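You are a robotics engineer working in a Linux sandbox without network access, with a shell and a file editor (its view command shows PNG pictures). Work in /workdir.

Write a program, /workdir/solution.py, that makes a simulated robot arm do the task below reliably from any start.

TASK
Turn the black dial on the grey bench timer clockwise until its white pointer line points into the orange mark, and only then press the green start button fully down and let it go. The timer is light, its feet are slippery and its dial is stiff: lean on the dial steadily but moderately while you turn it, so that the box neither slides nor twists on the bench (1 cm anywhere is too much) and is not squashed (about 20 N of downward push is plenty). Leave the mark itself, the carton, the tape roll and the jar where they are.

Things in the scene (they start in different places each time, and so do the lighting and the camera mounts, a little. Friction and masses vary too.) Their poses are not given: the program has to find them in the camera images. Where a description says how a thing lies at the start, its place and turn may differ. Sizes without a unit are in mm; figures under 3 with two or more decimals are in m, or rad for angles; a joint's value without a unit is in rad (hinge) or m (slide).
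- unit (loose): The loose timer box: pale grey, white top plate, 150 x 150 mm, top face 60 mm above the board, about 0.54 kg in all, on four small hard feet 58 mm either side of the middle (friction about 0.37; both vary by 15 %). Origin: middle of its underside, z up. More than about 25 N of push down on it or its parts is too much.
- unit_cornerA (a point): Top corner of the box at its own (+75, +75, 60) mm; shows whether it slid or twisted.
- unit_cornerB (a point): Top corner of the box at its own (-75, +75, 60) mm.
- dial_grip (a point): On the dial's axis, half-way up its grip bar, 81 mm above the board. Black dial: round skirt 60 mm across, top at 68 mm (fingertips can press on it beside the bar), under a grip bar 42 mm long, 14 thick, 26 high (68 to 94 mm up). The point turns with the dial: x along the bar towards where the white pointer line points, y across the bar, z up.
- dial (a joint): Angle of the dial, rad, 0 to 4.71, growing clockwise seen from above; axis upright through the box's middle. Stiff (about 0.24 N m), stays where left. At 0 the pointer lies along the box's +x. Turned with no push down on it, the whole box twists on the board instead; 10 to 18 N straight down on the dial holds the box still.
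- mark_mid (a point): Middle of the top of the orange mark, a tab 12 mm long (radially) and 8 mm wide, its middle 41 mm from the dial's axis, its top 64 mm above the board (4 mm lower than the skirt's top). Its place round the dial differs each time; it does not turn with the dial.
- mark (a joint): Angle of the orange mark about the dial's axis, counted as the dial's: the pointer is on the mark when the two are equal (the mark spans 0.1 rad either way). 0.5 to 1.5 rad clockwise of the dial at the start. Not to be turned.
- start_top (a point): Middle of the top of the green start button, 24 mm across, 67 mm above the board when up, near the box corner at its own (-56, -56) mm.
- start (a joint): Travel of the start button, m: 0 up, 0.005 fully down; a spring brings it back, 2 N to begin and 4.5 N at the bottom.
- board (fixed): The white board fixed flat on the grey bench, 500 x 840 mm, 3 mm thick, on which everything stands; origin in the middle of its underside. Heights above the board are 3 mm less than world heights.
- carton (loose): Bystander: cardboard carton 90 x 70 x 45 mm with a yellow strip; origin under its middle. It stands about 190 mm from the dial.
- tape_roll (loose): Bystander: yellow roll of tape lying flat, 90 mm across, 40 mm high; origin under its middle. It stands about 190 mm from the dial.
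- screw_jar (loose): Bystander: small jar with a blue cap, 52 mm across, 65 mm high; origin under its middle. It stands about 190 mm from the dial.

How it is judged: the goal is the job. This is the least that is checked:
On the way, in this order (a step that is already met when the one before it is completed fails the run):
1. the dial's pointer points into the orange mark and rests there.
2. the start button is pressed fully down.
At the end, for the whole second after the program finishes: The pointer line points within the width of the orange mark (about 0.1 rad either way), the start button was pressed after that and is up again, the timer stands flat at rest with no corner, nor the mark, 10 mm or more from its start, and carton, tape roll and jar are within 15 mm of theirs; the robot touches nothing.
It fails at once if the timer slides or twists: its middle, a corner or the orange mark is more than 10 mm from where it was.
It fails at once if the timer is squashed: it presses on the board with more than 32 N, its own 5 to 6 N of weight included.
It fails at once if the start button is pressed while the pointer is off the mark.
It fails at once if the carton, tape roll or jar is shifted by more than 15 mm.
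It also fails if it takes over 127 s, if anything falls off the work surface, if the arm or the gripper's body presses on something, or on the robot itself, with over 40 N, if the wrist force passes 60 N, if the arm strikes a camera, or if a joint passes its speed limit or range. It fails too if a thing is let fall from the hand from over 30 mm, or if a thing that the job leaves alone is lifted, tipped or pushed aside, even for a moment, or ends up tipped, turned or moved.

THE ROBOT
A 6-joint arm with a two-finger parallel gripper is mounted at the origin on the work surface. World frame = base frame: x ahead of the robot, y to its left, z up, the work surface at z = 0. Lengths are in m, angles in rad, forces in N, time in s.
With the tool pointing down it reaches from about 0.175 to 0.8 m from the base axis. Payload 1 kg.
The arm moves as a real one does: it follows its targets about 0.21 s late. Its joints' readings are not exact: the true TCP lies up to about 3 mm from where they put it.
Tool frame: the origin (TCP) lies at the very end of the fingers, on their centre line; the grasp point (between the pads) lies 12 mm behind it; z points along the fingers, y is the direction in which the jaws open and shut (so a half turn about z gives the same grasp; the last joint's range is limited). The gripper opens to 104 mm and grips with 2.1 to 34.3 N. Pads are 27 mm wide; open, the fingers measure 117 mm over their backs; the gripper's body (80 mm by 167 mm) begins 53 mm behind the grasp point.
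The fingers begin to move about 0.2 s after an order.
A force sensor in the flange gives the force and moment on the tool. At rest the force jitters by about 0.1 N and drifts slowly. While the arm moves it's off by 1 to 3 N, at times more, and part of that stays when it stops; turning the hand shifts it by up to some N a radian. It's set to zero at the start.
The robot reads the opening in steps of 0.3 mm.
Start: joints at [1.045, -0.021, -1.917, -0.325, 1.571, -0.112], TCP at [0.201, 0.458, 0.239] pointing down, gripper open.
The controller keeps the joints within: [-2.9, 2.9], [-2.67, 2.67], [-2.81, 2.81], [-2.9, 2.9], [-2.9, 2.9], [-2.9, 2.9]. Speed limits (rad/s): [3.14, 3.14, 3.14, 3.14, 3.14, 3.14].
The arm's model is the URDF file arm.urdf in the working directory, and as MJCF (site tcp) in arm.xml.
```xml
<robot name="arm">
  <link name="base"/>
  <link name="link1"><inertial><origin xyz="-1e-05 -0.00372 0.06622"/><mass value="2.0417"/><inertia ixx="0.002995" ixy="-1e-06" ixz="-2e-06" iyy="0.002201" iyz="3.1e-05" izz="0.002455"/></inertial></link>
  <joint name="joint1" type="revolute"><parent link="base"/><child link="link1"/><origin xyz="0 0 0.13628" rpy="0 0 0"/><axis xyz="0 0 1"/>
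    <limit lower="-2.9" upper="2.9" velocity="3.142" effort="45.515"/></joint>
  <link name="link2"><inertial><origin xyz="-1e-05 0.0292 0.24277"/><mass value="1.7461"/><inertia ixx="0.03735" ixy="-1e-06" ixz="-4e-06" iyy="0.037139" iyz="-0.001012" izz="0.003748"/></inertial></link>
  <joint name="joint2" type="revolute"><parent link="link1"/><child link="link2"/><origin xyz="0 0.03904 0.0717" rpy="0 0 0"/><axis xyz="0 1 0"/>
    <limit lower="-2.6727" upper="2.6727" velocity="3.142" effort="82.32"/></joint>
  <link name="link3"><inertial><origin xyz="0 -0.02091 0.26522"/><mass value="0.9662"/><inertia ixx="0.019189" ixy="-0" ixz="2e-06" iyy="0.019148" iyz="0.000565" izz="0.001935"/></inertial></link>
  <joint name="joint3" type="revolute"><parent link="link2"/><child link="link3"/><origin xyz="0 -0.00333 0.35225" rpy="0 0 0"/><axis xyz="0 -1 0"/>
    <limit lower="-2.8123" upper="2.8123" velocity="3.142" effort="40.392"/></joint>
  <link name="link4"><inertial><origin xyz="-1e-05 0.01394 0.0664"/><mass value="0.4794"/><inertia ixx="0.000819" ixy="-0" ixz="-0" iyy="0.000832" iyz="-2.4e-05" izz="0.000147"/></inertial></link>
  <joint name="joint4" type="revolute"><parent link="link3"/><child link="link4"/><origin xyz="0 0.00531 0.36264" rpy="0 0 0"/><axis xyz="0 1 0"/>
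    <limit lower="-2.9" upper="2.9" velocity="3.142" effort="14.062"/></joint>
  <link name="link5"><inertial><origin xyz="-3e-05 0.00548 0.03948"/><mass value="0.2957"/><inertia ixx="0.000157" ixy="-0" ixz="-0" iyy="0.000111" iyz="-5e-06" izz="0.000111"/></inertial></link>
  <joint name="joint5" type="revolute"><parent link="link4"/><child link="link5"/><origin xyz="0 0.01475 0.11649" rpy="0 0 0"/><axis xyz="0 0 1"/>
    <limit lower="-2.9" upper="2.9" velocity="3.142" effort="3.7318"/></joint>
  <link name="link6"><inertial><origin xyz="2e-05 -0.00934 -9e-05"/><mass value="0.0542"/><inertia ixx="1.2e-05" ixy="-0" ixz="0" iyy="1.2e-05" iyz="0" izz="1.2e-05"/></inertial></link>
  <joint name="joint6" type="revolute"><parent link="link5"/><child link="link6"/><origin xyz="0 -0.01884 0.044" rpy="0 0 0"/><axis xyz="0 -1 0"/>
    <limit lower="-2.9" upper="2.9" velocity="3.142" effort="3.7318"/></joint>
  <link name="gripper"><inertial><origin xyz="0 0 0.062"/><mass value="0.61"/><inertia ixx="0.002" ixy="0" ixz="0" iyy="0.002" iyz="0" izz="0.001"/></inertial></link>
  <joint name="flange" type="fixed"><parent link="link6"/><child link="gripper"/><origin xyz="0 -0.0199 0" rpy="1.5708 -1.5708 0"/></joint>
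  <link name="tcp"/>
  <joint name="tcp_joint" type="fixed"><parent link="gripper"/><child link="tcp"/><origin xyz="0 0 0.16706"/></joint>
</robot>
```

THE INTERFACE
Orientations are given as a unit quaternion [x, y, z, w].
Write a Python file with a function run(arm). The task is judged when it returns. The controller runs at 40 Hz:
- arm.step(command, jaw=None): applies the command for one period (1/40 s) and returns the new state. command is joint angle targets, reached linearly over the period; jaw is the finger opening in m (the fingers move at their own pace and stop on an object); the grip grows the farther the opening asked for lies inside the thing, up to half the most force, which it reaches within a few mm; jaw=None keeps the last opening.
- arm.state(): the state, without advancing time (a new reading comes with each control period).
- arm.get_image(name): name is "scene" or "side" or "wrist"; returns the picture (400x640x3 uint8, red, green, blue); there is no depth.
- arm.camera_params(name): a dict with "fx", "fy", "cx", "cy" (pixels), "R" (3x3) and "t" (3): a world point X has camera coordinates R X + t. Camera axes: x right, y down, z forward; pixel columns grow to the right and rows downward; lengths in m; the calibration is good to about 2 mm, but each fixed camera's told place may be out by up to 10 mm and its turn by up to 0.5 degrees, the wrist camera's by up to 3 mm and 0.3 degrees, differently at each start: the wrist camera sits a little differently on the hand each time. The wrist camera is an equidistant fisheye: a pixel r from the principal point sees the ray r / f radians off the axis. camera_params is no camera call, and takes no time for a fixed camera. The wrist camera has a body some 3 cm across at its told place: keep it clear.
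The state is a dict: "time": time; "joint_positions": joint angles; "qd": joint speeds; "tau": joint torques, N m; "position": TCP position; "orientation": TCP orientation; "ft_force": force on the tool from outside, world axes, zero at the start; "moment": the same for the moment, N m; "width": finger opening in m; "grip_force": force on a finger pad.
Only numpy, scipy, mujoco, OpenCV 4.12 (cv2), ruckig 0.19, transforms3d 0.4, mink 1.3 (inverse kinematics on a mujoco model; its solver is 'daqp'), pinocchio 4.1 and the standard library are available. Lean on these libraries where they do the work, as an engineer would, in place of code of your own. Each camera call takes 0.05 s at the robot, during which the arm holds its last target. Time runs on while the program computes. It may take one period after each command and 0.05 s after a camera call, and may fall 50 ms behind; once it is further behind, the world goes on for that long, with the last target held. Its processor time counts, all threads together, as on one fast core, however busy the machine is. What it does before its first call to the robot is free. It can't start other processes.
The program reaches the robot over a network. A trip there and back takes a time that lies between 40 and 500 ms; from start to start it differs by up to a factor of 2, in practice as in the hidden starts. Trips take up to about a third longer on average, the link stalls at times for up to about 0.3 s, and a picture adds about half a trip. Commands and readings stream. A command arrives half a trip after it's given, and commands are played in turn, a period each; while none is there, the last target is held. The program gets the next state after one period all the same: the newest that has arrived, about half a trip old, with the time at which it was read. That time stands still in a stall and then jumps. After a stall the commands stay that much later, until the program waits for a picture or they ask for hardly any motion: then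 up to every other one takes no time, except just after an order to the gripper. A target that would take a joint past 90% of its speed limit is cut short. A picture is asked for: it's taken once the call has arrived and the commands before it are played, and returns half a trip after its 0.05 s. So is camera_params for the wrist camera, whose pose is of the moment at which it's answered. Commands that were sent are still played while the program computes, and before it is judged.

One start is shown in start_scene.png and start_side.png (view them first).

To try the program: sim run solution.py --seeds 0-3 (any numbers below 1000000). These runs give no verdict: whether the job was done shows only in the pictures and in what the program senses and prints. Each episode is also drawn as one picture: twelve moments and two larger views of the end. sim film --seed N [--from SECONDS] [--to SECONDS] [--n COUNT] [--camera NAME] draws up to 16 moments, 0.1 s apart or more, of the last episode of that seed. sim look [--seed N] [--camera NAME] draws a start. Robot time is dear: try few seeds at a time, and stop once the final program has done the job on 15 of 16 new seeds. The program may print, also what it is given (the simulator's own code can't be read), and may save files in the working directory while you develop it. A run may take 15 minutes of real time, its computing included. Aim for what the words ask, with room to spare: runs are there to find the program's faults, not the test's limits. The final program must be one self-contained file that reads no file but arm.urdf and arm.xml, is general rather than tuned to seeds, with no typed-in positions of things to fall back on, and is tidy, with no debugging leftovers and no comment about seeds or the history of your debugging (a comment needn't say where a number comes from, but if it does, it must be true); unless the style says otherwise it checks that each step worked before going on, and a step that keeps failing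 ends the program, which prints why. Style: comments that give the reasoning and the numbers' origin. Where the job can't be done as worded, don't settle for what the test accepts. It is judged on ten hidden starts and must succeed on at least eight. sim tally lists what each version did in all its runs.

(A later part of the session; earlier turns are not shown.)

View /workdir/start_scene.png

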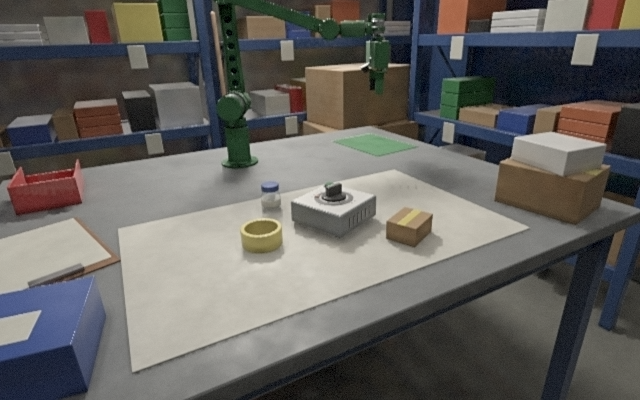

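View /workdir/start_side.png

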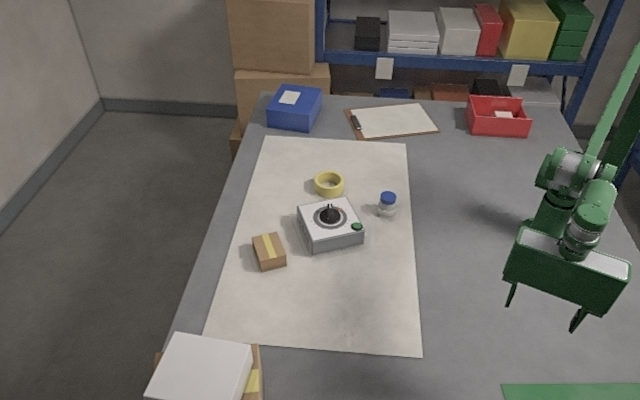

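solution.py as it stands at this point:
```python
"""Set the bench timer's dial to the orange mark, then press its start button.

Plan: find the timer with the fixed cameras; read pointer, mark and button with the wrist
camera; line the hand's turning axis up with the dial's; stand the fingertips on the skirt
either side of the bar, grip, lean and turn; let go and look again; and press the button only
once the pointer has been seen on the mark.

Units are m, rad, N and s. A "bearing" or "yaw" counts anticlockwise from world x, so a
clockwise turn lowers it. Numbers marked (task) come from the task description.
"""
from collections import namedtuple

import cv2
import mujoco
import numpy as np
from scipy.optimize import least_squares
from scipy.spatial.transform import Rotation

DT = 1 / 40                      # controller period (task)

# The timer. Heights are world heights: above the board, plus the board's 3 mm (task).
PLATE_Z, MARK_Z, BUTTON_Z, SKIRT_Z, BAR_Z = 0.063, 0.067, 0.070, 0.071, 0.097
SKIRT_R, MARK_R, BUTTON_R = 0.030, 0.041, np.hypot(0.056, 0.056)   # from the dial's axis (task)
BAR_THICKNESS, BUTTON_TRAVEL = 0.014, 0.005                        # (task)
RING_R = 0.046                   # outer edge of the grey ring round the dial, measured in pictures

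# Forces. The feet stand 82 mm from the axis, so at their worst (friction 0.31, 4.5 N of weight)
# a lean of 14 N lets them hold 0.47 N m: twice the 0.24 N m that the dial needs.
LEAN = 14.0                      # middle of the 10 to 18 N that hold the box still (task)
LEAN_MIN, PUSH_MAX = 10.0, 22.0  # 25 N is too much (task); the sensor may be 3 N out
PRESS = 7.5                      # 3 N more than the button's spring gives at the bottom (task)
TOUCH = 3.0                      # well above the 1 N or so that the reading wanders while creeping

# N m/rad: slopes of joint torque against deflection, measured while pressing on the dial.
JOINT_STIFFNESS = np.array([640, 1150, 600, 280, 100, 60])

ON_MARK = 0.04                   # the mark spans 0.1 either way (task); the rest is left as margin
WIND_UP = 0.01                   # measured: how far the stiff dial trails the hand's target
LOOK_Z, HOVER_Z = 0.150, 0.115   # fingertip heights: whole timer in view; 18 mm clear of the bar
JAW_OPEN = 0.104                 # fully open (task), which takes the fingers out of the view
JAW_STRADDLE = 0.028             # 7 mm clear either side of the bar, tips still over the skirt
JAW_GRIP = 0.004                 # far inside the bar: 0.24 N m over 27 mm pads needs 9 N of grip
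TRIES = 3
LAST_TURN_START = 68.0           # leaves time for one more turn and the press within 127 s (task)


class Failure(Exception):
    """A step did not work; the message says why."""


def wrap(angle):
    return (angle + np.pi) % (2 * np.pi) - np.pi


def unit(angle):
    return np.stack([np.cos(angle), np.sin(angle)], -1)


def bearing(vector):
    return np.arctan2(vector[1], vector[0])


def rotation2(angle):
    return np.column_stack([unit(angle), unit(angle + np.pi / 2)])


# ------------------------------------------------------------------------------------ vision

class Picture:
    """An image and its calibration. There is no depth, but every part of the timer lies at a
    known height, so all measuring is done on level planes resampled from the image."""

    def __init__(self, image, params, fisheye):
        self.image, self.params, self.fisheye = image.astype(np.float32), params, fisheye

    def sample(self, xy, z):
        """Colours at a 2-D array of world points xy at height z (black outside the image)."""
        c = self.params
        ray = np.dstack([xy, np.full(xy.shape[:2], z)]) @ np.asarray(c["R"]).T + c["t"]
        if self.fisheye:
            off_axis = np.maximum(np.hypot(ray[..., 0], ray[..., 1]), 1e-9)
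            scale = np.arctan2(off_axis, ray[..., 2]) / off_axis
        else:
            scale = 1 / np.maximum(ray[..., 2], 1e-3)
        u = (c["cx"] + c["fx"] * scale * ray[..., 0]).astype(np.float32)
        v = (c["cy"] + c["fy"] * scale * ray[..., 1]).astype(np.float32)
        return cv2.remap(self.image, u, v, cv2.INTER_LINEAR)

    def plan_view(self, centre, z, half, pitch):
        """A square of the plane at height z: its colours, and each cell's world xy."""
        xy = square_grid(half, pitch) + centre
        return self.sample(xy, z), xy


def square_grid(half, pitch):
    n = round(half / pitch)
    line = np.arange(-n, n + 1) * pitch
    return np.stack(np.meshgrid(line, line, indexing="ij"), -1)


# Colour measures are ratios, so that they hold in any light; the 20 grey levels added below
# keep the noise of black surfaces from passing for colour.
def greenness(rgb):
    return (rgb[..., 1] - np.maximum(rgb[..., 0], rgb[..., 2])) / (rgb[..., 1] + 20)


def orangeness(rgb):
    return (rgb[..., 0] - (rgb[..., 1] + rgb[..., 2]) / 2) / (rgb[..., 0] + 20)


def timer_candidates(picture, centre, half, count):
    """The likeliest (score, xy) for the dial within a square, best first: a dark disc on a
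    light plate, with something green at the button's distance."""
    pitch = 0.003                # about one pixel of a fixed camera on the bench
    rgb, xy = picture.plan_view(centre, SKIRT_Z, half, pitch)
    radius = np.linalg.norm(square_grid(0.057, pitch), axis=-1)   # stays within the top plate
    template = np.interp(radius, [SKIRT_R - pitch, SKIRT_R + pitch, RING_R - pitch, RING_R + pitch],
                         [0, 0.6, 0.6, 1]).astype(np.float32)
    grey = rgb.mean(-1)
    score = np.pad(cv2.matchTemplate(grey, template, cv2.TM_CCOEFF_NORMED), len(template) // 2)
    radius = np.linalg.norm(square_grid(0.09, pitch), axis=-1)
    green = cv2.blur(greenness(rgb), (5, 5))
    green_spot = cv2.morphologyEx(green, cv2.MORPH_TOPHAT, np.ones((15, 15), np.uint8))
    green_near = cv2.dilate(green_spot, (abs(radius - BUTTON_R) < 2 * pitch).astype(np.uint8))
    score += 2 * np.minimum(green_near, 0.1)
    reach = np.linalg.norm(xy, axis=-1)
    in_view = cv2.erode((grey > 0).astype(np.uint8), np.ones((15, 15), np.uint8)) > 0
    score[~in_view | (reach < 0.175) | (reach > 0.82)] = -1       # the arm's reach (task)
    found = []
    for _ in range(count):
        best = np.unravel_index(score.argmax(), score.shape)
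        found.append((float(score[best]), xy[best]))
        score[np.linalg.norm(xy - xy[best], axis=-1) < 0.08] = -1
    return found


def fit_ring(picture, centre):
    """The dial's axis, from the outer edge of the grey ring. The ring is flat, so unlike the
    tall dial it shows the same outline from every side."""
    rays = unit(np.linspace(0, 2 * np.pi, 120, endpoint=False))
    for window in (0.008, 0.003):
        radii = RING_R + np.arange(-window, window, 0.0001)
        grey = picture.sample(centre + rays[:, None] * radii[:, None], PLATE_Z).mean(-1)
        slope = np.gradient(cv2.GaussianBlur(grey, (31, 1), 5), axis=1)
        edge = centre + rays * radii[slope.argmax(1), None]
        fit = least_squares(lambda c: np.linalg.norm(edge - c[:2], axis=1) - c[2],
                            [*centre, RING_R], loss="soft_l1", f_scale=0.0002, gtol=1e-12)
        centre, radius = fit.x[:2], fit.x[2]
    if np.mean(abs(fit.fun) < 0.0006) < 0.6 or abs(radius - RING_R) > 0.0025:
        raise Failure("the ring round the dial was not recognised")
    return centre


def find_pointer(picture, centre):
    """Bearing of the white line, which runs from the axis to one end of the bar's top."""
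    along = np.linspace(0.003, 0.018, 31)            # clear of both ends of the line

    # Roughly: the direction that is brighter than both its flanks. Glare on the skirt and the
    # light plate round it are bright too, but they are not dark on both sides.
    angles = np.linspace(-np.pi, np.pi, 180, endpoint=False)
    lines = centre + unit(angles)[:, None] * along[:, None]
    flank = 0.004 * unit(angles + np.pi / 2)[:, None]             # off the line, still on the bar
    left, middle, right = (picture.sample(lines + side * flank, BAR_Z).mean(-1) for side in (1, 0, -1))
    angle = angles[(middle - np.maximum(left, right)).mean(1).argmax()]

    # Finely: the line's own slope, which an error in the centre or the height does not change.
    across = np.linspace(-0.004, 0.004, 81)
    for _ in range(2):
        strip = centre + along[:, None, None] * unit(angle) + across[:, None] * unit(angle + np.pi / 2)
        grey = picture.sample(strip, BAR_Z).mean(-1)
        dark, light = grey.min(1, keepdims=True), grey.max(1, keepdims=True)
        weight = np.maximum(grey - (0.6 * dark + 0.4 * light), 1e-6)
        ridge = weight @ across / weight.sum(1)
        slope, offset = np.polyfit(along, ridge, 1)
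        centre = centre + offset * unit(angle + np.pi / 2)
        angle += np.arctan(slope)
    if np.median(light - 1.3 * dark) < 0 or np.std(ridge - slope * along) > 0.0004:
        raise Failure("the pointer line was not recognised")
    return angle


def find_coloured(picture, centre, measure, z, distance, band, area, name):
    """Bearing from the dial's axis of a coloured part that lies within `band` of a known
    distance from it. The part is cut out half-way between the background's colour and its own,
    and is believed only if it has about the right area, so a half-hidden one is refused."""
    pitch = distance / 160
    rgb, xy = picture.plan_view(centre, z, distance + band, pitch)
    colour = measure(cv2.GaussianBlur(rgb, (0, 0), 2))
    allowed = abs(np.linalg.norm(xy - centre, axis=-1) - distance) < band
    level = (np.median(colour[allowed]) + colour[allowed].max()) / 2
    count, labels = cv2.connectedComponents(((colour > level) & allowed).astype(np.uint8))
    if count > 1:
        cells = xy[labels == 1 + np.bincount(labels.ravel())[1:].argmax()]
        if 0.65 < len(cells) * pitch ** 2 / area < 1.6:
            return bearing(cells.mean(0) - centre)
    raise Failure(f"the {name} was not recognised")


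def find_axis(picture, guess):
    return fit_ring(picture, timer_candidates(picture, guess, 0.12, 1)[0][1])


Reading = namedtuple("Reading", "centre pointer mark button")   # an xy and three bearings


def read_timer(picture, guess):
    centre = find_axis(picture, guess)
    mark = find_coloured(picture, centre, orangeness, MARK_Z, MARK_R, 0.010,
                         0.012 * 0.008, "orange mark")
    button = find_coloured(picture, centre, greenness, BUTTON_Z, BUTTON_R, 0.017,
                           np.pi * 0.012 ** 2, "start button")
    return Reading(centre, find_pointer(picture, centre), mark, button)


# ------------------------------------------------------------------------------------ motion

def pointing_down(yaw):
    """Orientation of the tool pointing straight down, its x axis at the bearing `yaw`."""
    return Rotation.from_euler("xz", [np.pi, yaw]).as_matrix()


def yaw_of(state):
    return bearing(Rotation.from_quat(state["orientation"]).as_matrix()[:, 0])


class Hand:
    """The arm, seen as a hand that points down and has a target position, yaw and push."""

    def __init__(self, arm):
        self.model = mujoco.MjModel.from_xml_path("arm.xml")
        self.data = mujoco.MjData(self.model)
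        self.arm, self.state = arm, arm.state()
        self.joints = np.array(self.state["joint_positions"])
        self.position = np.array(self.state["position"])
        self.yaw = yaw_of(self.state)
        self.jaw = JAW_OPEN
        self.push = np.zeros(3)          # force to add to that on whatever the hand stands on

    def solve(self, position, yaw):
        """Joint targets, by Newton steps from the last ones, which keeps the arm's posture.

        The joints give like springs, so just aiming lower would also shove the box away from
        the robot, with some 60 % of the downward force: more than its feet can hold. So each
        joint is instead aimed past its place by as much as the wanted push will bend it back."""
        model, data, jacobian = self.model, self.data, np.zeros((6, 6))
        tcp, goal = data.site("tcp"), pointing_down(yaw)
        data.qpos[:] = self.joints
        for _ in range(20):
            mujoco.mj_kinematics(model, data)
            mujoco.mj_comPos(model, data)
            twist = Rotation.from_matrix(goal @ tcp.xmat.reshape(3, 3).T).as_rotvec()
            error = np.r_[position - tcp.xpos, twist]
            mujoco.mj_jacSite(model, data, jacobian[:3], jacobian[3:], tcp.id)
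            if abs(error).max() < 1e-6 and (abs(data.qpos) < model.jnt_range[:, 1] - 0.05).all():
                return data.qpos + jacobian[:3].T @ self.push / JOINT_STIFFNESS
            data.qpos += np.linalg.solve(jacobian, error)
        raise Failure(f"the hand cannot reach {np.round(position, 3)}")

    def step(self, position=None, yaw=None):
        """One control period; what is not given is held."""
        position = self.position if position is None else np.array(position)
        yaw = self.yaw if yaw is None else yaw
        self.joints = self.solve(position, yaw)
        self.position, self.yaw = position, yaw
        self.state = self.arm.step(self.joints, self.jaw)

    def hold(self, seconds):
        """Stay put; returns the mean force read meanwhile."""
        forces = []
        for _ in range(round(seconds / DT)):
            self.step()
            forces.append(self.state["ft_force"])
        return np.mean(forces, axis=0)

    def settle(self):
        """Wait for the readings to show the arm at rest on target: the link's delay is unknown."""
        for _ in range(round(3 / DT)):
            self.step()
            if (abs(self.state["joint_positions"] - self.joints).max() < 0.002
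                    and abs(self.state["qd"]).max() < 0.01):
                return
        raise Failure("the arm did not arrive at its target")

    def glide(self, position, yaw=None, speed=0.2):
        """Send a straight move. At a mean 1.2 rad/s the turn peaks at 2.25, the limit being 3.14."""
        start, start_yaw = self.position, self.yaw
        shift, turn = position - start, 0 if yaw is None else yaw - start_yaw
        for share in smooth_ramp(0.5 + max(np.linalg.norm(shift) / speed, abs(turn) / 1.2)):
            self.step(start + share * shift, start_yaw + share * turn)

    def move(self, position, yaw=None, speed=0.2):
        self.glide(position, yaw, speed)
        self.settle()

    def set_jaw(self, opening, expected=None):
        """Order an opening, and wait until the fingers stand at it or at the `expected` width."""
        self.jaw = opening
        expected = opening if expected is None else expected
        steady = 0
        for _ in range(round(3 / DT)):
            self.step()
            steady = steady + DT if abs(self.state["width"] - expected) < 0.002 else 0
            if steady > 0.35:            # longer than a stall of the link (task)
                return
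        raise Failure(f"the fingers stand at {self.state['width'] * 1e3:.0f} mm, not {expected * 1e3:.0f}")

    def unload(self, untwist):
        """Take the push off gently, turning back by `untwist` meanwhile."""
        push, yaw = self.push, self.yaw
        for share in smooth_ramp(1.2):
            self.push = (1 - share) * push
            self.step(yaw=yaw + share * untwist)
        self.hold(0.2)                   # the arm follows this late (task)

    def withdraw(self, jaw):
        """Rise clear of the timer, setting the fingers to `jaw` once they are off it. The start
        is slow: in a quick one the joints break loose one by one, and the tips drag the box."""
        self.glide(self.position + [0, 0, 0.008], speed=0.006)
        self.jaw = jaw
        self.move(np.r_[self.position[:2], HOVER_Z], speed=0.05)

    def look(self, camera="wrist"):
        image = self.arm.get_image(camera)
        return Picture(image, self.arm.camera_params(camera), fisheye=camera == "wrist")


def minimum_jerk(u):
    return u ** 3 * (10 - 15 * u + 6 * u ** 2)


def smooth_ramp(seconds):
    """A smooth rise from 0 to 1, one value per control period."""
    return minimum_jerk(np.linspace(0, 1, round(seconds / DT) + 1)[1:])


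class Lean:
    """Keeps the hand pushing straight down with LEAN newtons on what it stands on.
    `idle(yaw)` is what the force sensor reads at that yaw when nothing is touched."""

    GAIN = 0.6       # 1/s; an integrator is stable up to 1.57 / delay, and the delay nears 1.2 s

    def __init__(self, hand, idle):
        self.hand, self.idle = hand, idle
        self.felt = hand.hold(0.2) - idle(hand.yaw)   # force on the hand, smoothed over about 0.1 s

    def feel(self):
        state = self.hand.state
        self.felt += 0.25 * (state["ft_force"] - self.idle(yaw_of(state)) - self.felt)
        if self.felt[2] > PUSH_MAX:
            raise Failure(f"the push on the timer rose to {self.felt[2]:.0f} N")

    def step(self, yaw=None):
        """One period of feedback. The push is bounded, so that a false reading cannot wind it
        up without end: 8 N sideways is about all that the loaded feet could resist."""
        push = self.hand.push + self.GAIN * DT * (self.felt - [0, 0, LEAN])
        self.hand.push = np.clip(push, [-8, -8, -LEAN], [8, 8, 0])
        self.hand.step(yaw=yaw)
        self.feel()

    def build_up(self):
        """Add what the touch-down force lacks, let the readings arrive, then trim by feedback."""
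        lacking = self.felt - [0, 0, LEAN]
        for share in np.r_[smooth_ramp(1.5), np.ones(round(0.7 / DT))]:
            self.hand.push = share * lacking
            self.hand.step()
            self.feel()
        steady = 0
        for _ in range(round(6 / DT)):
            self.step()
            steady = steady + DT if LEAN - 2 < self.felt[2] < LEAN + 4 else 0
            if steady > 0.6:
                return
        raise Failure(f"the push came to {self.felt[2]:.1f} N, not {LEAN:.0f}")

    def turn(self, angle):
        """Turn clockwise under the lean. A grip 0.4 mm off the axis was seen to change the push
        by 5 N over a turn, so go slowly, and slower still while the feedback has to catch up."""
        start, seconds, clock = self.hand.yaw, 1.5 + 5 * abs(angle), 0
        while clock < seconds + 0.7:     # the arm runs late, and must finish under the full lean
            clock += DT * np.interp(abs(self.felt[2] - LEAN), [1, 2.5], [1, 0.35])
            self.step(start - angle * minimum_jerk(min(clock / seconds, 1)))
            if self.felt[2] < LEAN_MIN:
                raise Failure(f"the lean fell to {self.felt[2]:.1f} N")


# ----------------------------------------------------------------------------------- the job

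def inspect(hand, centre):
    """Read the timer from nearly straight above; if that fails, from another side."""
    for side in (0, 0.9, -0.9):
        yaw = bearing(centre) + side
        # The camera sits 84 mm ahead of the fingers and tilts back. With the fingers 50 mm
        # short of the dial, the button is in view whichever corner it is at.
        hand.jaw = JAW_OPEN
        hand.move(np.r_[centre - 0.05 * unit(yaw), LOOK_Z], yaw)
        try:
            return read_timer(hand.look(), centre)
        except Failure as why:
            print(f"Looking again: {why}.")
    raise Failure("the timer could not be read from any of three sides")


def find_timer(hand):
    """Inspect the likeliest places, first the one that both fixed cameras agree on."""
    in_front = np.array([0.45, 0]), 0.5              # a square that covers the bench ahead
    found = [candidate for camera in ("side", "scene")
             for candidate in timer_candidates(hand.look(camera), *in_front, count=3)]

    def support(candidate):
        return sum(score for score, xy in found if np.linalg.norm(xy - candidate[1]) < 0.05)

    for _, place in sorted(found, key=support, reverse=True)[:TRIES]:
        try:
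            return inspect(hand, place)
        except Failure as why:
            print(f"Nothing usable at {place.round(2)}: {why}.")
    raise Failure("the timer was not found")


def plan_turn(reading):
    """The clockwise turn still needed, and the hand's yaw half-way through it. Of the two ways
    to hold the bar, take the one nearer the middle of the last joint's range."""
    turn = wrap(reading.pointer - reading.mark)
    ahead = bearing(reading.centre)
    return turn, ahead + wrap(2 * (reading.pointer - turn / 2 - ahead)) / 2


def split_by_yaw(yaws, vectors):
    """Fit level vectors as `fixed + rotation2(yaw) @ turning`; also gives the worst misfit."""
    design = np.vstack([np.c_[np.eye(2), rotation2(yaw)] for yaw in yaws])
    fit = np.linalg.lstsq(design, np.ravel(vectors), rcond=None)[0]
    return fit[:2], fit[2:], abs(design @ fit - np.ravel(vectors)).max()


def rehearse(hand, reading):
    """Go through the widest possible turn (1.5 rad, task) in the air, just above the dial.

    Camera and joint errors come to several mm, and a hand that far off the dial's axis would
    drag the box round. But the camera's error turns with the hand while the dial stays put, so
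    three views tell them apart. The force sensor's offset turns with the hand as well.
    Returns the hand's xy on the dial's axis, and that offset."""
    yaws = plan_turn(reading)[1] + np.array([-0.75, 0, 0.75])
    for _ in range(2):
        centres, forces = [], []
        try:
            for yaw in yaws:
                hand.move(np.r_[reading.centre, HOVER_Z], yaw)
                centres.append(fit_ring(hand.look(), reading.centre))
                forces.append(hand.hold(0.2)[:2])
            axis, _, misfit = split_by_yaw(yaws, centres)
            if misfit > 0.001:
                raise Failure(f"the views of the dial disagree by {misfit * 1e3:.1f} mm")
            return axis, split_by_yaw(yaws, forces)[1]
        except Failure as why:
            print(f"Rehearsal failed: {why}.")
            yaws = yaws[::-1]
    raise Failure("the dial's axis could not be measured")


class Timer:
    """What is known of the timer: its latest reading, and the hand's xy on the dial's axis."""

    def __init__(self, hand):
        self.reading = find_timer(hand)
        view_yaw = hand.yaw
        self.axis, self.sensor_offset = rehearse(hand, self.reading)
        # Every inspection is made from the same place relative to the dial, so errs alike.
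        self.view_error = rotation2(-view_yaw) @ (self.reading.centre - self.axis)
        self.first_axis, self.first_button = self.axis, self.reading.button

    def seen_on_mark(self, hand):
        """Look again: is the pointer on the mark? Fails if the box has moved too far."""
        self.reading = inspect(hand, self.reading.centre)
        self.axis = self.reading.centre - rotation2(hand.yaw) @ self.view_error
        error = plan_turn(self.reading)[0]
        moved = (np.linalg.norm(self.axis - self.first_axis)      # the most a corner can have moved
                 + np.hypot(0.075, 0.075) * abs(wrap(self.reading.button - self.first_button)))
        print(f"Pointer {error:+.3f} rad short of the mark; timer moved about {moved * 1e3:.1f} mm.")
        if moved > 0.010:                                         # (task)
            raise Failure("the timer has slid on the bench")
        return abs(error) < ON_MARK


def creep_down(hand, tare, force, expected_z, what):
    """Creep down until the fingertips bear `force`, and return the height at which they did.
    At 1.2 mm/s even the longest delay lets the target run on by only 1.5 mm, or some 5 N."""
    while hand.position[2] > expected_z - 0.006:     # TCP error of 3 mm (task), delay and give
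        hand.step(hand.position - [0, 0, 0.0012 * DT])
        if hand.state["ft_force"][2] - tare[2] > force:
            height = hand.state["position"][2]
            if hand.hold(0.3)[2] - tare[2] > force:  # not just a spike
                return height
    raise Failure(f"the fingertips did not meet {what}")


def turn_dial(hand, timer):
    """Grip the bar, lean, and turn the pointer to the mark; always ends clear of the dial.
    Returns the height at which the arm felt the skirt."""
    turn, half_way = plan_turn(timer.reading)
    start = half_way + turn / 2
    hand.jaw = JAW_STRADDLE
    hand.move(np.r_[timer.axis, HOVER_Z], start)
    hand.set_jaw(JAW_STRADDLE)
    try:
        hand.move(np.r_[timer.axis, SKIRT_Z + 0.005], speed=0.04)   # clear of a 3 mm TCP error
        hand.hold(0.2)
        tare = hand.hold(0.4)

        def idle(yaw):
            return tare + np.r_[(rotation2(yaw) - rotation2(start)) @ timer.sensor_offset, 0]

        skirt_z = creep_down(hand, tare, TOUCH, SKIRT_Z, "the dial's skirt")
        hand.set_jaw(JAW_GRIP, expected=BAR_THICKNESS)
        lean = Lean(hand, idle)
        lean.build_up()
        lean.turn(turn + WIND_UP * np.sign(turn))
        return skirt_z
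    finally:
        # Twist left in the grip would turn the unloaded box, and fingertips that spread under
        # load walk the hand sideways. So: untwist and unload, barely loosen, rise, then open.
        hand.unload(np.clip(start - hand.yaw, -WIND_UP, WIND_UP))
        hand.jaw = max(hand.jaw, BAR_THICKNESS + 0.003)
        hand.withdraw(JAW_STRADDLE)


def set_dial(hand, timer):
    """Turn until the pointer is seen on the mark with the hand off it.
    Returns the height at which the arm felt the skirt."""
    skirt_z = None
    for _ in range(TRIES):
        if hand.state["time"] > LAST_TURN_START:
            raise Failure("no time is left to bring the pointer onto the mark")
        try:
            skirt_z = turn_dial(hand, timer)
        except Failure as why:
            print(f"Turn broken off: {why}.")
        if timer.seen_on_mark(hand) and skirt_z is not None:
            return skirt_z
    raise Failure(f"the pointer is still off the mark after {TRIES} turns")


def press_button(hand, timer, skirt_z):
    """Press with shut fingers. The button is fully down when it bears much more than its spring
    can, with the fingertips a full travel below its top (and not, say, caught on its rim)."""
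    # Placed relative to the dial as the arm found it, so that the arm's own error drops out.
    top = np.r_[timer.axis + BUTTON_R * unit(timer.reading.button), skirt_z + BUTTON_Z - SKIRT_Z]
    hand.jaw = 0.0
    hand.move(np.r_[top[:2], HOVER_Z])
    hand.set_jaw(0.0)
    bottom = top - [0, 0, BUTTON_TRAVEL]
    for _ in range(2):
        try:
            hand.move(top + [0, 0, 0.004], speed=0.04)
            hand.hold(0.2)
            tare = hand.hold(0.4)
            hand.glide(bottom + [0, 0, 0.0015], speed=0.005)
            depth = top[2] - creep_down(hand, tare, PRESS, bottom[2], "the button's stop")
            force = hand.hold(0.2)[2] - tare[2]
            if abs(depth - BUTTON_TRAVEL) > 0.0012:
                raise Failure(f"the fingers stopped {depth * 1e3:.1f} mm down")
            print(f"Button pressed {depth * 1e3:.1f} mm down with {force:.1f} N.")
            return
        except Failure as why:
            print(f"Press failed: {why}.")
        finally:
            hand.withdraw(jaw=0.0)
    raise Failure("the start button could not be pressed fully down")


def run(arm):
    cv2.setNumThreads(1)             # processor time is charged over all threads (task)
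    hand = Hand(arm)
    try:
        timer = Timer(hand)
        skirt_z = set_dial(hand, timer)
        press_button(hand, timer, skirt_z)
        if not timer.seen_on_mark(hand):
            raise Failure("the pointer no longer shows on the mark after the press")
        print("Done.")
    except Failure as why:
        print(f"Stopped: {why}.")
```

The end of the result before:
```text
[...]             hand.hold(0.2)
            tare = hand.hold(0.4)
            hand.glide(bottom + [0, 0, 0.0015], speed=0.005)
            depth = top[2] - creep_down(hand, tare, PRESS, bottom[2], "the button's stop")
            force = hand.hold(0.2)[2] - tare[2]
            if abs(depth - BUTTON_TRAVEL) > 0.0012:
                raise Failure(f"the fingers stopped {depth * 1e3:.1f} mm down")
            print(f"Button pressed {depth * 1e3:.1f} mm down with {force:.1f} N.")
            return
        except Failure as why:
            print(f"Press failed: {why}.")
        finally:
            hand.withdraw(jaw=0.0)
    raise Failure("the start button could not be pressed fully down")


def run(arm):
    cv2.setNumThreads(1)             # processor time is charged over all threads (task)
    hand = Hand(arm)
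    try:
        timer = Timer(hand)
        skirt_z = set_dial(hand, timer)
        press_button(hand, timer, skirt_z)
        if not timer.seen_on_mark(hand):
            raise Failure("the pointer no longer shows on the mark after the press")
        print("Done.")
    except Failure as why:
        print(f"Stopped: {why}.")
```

```bash
cd /workdir; python - <<'EOF'
s=open('solution.py').read()
def rep(a,b):
    global s
    assert s.count(a)==1,a
    s=s.replace(a,b)
rep('''A grip 0.4 mm off the axis was seen to change the push
        by 5 N over a turn, so go slowly, and slower still while the feedback has to catch up."""''','''A grip slightly off the axis drags the stiff arm along,
        which changes the push by several N; so go slowly, and slower while the feedback catches up."""''')
rep('# N m/rad: slopes of joint torque against deflection, measured while pressing on the dial.','# N m/rad: rough slopes of joint torque against deflection, measured while working the dial.')
rep('''1.5 + 5 * abs(angle), 0
''','''1.5 + 5 * abs(angle), 0
        leans = []
''')
rep('''                raise Failure(f"the lean fell to {self.felt[2]:.1f} N")
''','''                raise Failure(f"the lean fell to {self.felt[2]:.1f} N")
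            leans.append(self.felt[2])
        print(f"Turned {angle:.2f} rad, leaning with {min(leans):.1f} to {max(leans):.1f} N.")
''')
rep('''def find_axis(picture, guess):
    return fit_ring(picture, timer_candidates(picture, guess, 0.12, 1)[0][1])


''','')
rep('''    centre = find_axis(picture, guess)
''','''    _, rough_centre = timer_candidates(picture, guess, half=0.12, count=1)[0]
    centre = fit_ring(picture, rough_centre)
''')
open('solution.py','w').write(s)
EOF
sim run solution.py --seeds 100-107
```

```text
seed 100: ran (58.18 s)
  peaks (forces smoothed over 0.04 s; joint_speed as a share of its limit): {'wrist_N': 14.4, 'joint_speed': 0.55}
  printed:
    Turned 0.92 rad, leaning with 12.8 to 14.4 N.
    Pointer -0.009 rad short of the mark; timer moved about 1.4 mm.
    Button pressed 5.3 mm down with 10.4 N.
    Pointer -0.008 rad short of the mark; timer moved about 1.2 mm.
    Done.
seed 101: ran (60.12 s)
  peaks (forces smoothed over 0.04 s; joint_speed as a share of its limit): {'wrist_N': 15.9, 'joint_speed': 0.36}
  printed:
    Turned 1.32 rad, leaning with 12.0 to 15.0 N.
    Pointer +0.000 rad short of the mark; timer moved about 0.7 mm.
    Button pressed 5.2 mm down with 9.3 N.
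    Pointer -0.002 rad short of the mark; timer moved about 0.6 mm.
    Done.
seed 102: ran (59.4 s)
  peaks (forces smoothed over 0.04 s; joint_speed as a share of its limit): {'wrist_N': 18.25, 'joint_speed': 0.5}
  printed:
    Turned 0.93 rad, leaning with 13.6 to 17.5 N.
    Pointer -0.004 rad short of the mark; timer moved about 1.5 mm.
    Button pressed 5.3 mm down with 9.4 N.
    Pointer -0.007 rad short of the mark; timer moved about 1.7 mm.
    Done.
seed 103: ran (63.28 s)
  peaks (forces smoothed over 0.04 s; joint_speed as a share of its limit): {'wrist_N': 18.14, 'joint_speed': 0.51}
  printed:
    Turned 0.66 rad, leaning with 13.3 to 17.6 N.
    Pointer -0.004 rad short of the mark; timer moved about 0.9 mm.
    Button pressed 5.3 mm down with 10.7 N.
    Pointer -0.005 rad short of the mark; timer moved about 0.9 mm.
    Done.
seed 104: ran (62.16 s)
  peaks (forces smoothed over 0.04 s; joint_speed as a share of its limit): {'wrist_N': 17.76, 'joint_speed': 0.38}
  printed:
    Turned 1.20 rad, leaning with 12.7 to 17.2 N.
    Pointer -0.006 rad short of the mark; timer moved about 0.9 mm.
    Button pressed 5.1 mm down with 9.0 N.
    Pointer -0.007 rad short of the mark; timer moved about 1.1 mm.
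    Done.
seed 105: ran (56.08 s)
  peaks (forces smoothed over 0.04 s; joint_speed as a share of its limit): {'wrist_N': 15.57, 'joint_speed': 0.36}
  printed:
    Turned 0.87 rad, leaning with 12.6 to 15.0 N.
    Pointer +0.001 rad short of the mark; timer moved about 0.8 mm.
    Button pressed 5.1 mm down with 8.5 N.
    Pointer +0.001 rad short of the mark; timer moved about 1.0 mm.
    Done.
seed 106: ran (59.53 s)
  peaks (forces smoothed over 0.04 s; joint_speed as a share of its limit): {'wrist_N': 17.95, 'joint_speed': 0.48}
  printed:
    Turned 0.65 rad, leaning with 13.7 to 17.4 N.
    Pointer -0.001 rad short of the mark; timer moved about 1.2 mm.
    Button pressed 5.3 mm down with 9.8 N.
    Pointer -0.005 rad short of the mark; timer moved about 1.2 mm.
    Done.
seed 107: ran (64.18 s)
  peaks (forces smoothed over 0.04 s; joint_speed as a share of its limit): {'wrist_N': 18.68, 'joint_speed': 0.5}
  printed:
    Turned 0.75 rad, leaning with 13.3 to 17.7 N.
    Pointer +0.000 rad short of the mark; timer moved about 1.1 mm.
    Button pressed 5.3 mm down with 9.9 N.
    Pointer +0.003 rad short of the mark; timer moved about 1.3 mm.
    Done.
seed 100 drawn, picture: /workdir/pics/film_26_100.png
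seed 101 drawn, picture: /workdir/pics/film_26_101.png
seed 102 drawn, picture: /workdir/pics/film_26_102.png
seed 103 drawn, picture: /workdir/pics/film_26_103.png
seed 104 drawn, picture: /workdir/pics/film_26_104.png
seed 105 drawn, picture: /workdir/pics/film_26_105.png
seed 106 drawn, picture: /workdir/pics/film_26_106.png
seed 107 drawn, picture: /workdir/pics/film_26_107.png
8 run
```

```bash
cd /workdir; sim run solution.py --seeds 108-115; python - <<'EOF'
import cv2,glob,numpy as np
W=[];S=[]
for k in range(100,116):
    im=cv2.imread(glob.glob(f'pics/film_*_{k}.png')[0])
    w=cv2.resize(im[730:960,185:415],(400,400),interpolation=cv2.INTER_CUBIC); cv2.putText(w,str(k),(5,22),0,.7,(0,0,255),2); W.append(w)
    s=cv2.resize(np.hstack([im[70:170,50:250],im[520:620,950:1150]]),None,fx=2,fy=2); cv2.putText(s,str(k),(5,22),0,.7,(0,0,255),2); S.append(s)
cv2.imwrite('dev/v.png',np.vstack([np.hstack(W[i:i+4]) for i in range(0,16,4)]))
cv2.imwrite('dev/w.png',np.vstack([np.hstack(S[i:i+2]) for i in range(0,16,2)]))
EOF
sim tally
```

View /workdir/dev/v.png

View /workdir/dev/w.png

```text
seed 108: ran (55.63 s)
  peaks (forces smoothed over 0.04 s; joint_speed as a share of its limit): {'wrist_N': 15.16, 'joint_speed': 0.38}
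  printed:
    Turned 0.82 rad, leaning with 12.4 to 14.3 N.
    Pointer -0.004 rad short of the mark; timer moved about 1.2 mm.
    Button pressed 5.3 mm down with 10.0 N.
    Pointer -0.000 rad short of the mark; timer moved about 1.1 mm.
    Done.
seed 109: ran (58.6 s)
  peaks (forces smoothed over 0.04 s; joint_speed as a share of its limit): {'wrist_N': 15.73, 'joint_speed': 0.36}
  printed:
    Turned 0.80 rad, leaning with 12.9 to 15.4 N.
    Pointer -0.005 rad short of the mark; timer moved about 1.3 mm.
    Button pressed 5.1 mm down with 9.2 N.
    Pointer -0.008 rad short of the mark; timer moved about 1.4 mm.
    Done.
seed 110: ran (62.07 s)
  peaks (forces smoothed over 0.04 s; joint_speed as a share of its limit): {'wrist_N': 17.74, 'joint_speed': 0.48}
  printed:
    Turned 1.31 rad, leaning with 13.8 to 17.1 N.
    Pointer -0.007 rad short of the mark; timer moved about 1.0 mm.
    Button pressed 5.2 mm down with 9.6 N.
    Pointer -0.007 rad short of the mark; timer moved about 0.8 mm.
    Done.
seed 111: ran (54.68 s)
  peaks (forces smoothed over 0.04 s; joint_speed as a share of its limit): {'wrist_N': 14.08, 'joint_speed': 0.36}
  printed:
    Turned 0.69 rad, leaning with 12.3 to 14.6 N.
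    Pointer -0.001 rad short of the mark; timer moved about 0.3 mm.
    Button pressed 5.2 mm down with 9.8 N.
    Pointer -0.004 rad short of the mark; timer moved about 0.4 mm.
    Done.
seed 112: ran (61.24 s)
  peaks (forces smoothed over 0.04 s; joint_speed as a share of its limit): {'wrist_N': 14.45, 'joint_speed': 0.4}
  printed:
    Turned 1.13 rad, leaning with 12.7 to 14.4 N.
    Pointer -0.005 rad short of the mark; timer moved about 0.9 mm.
    Button pressed 5.4 mm down with 11.6 N.
    Pointer -0.003 rad short of the mark; timer moved about 0.9 mm.
    Done.
seed 113: ran (62.78 s)
  peaks (forces smoothed over 0.04 s; joint_speed as a share of its limit): {'wrist_N': 18.94, 'joint_speed': 0.49}
  printed:
    Turned 1.32 rad, leaning with 13.2 to 18.4 N.
    Pointer -0.001 rad short of the mark; timer moved about 0.9 mm.
    Button pressed 5.2 mm down with 10.1 N.
    Pointer -0.003 rad short of the mark; timer moved about 1.3 mm.
    Done.
seed 114: ran (63.41 s)
  peaks (forces smoothed over 0.04 s; joint_speed as a share of its limit): {'wrist_N': 17.8, 'joint_speed': 0.52}
  printed:
    Turned 1.06 rad, leaning with 12.9 to 17.6 N.
    Pointer -0.003 rad short of the mark; timer moved about 1.1 mm.
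    Button pressed 5.4 mm down with 9.6 N.
    Pointer -0.001 rad short of the mark; timer moved about 1.1 mm.
    Done.
seed 115: ran (61.5 s)
  peaks (forces smoothed over 0.04 s; joint_speed as a share of its limit): {'wrist_N': 17.7, 'joint_speed': 0.52}
  printed:
    Turned 0.94 rad, leaning with 13.8 to 17.0 N.
    Pointer -0.003 rad short of the mark; timer moved about 0.7 mm.
    Button pressed 5.0 mm down with 9.0 N.
    Pointer -0.007 rad short of the mark; timer moved about 0.8 mm.
    Done.
seed 108 drawn, picture: /workdir/pics/film_34_108.png
seed 109 drawn, picture: /workdir/pics/film_34_109.png
seed 110 drawn, picture: /workdir/pics/film_34_110.png
seed 111 drawn, picture: /workdir/pics/film_34_111.png
seed 112 drawn, picture: /workdir/pics/film_34_112.png
seed 113 drawn, picture: /workdir/pics/film_34_113.png
seed 114 drawn, picture: /workdir/pics/film_34_114.png
seed 115 drawn, picture: /workdir/pics/film_34_115.png
8 run
version 1, probe1.py: 2 runs, on seeds 0-1; peak wrist force 1 N, highest fall 0 mm, largest shift of a thing to be left alone 0 mm
version 2, probe2.py: 2 runs, on seeds 0-1; peak wrist force 14 N, highest fall 0 mm, largest shift of a thing to be left alone 2 mm
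version 3, rec.py: 3 runs, on seeds 1-3; peak wrist force 21 N, highest fall 0 mm, largest shift of a thing to be left alone 3 mm
version 4, rec.py: 2 runs, on seeds 2-3; peak wrist force 23 N, highest fall 0 mm, largest shift of a thing to be left alone 2 mm
version 5, rec.py: 5 runs, on seeds 3-7; peak wrist force 20 N, highest fall 0 mm, largest shift of a thing to be left alone 1 mm
version 6, rec.py: 4 runs, on seeds 6-9; peak wrist force 18 N, highest fall 0 mm, largest shift of a thing to be left alone 1 mm
version 7, solution.py as it stands: 16 runs, on seeds 100-115; peak wrist force 19 N, highest fall 0 mm, largest shift of a thing to be left alone 1 mm
```

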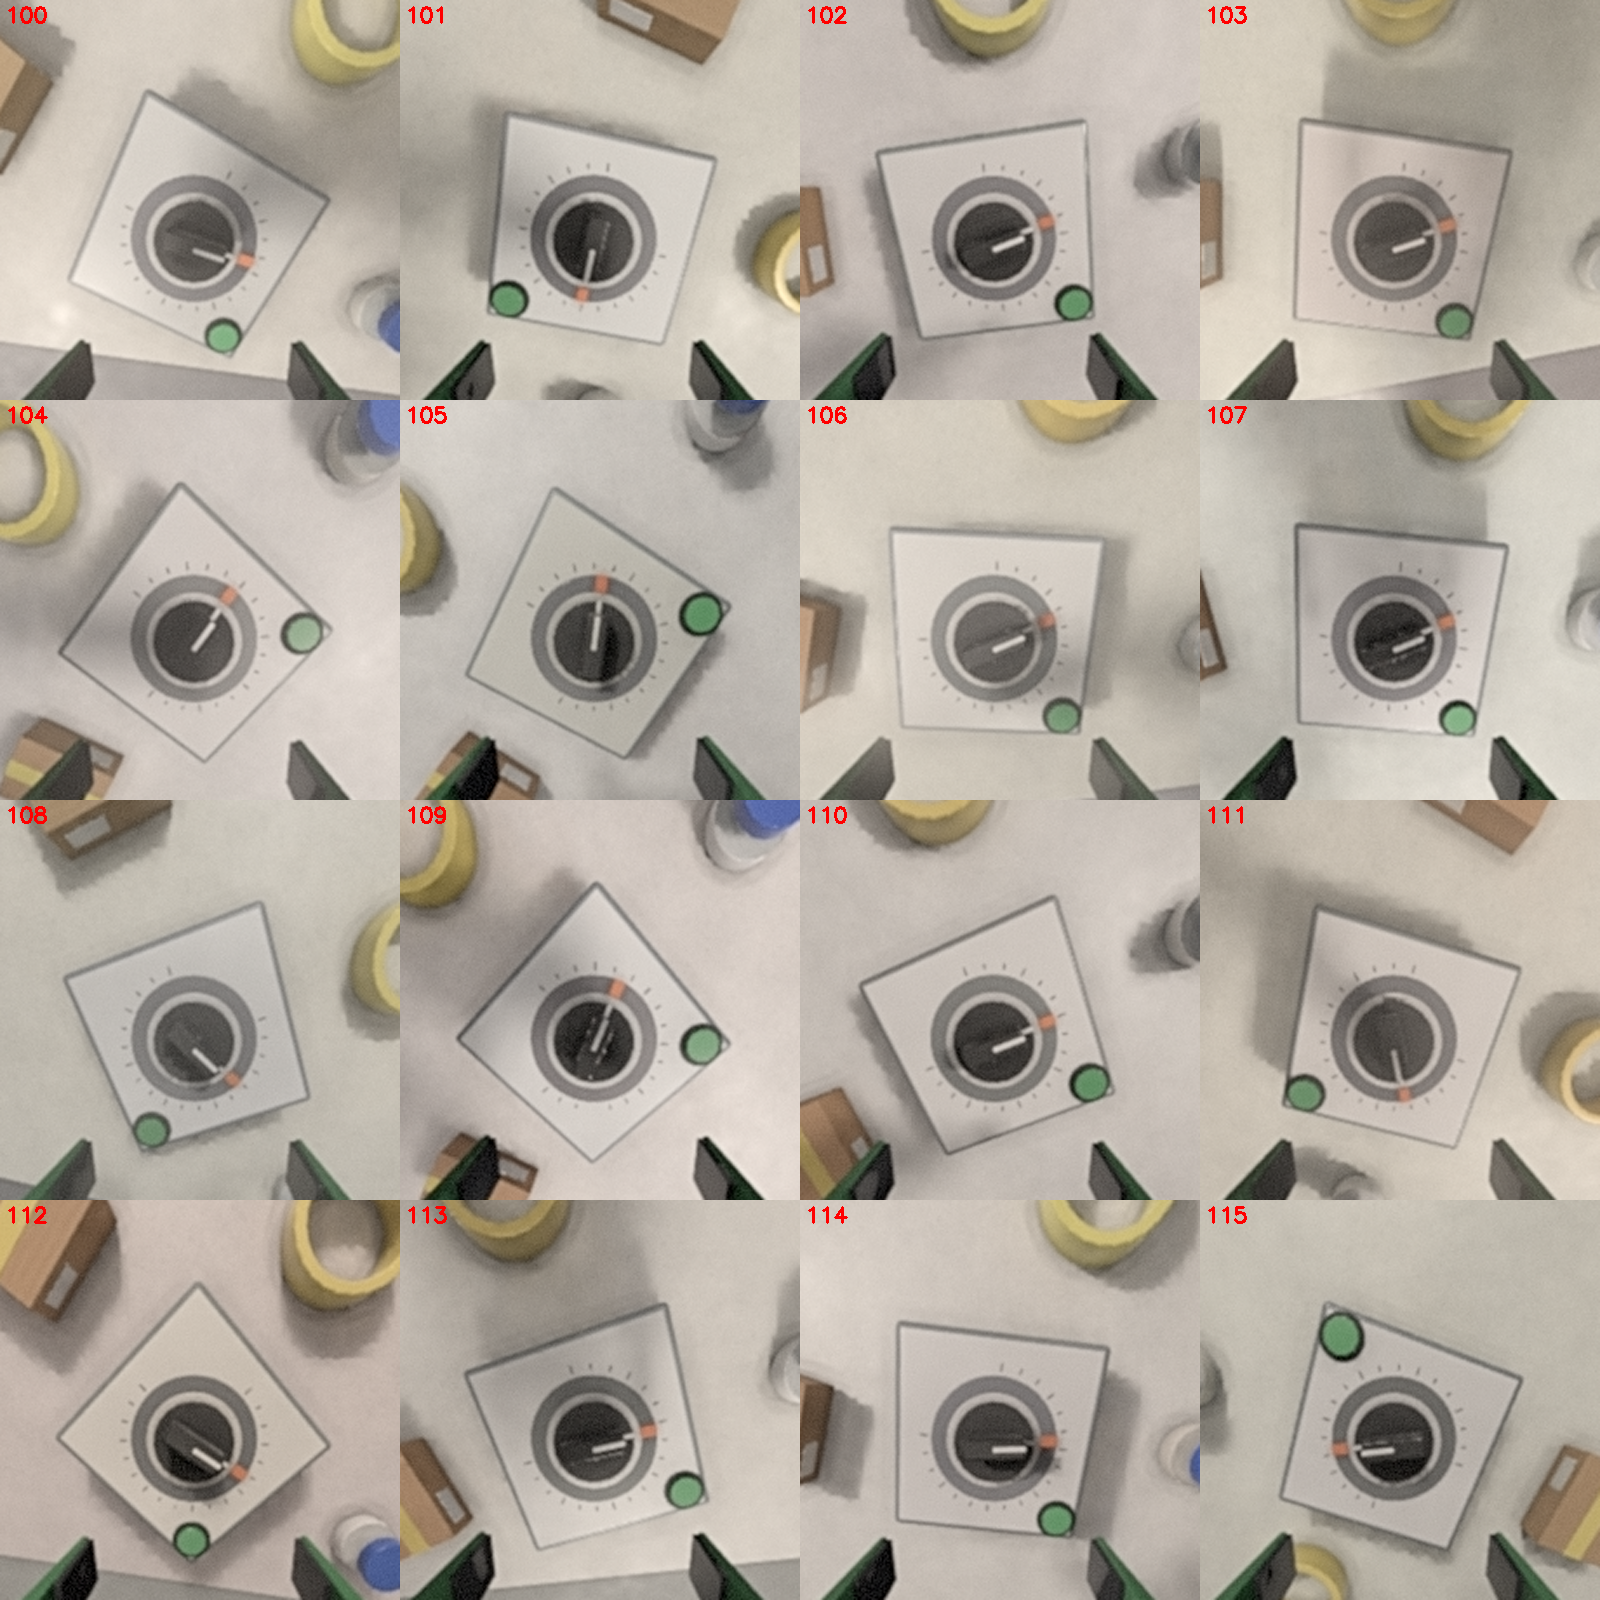

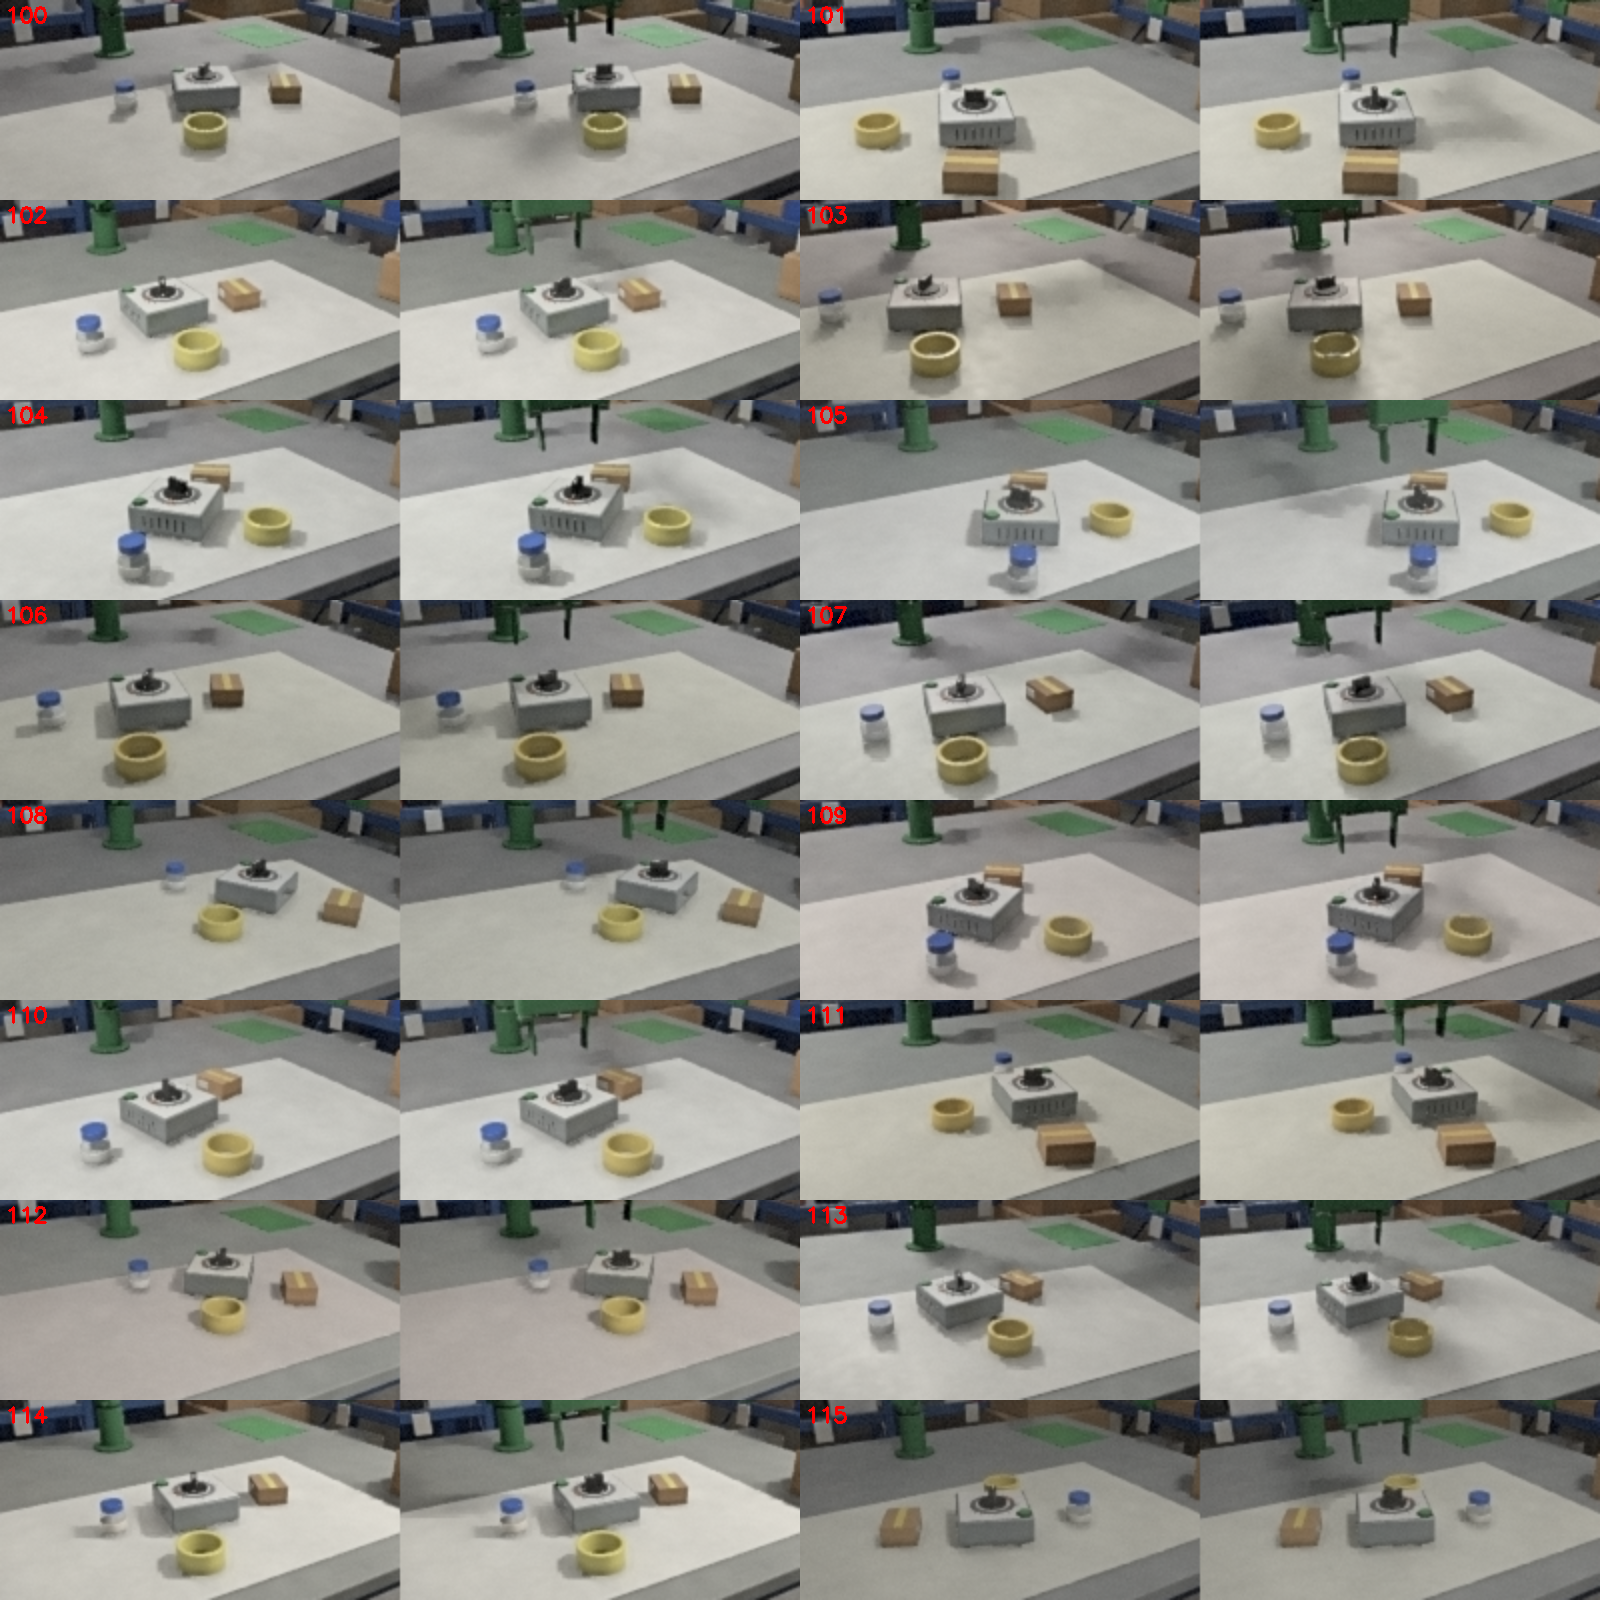

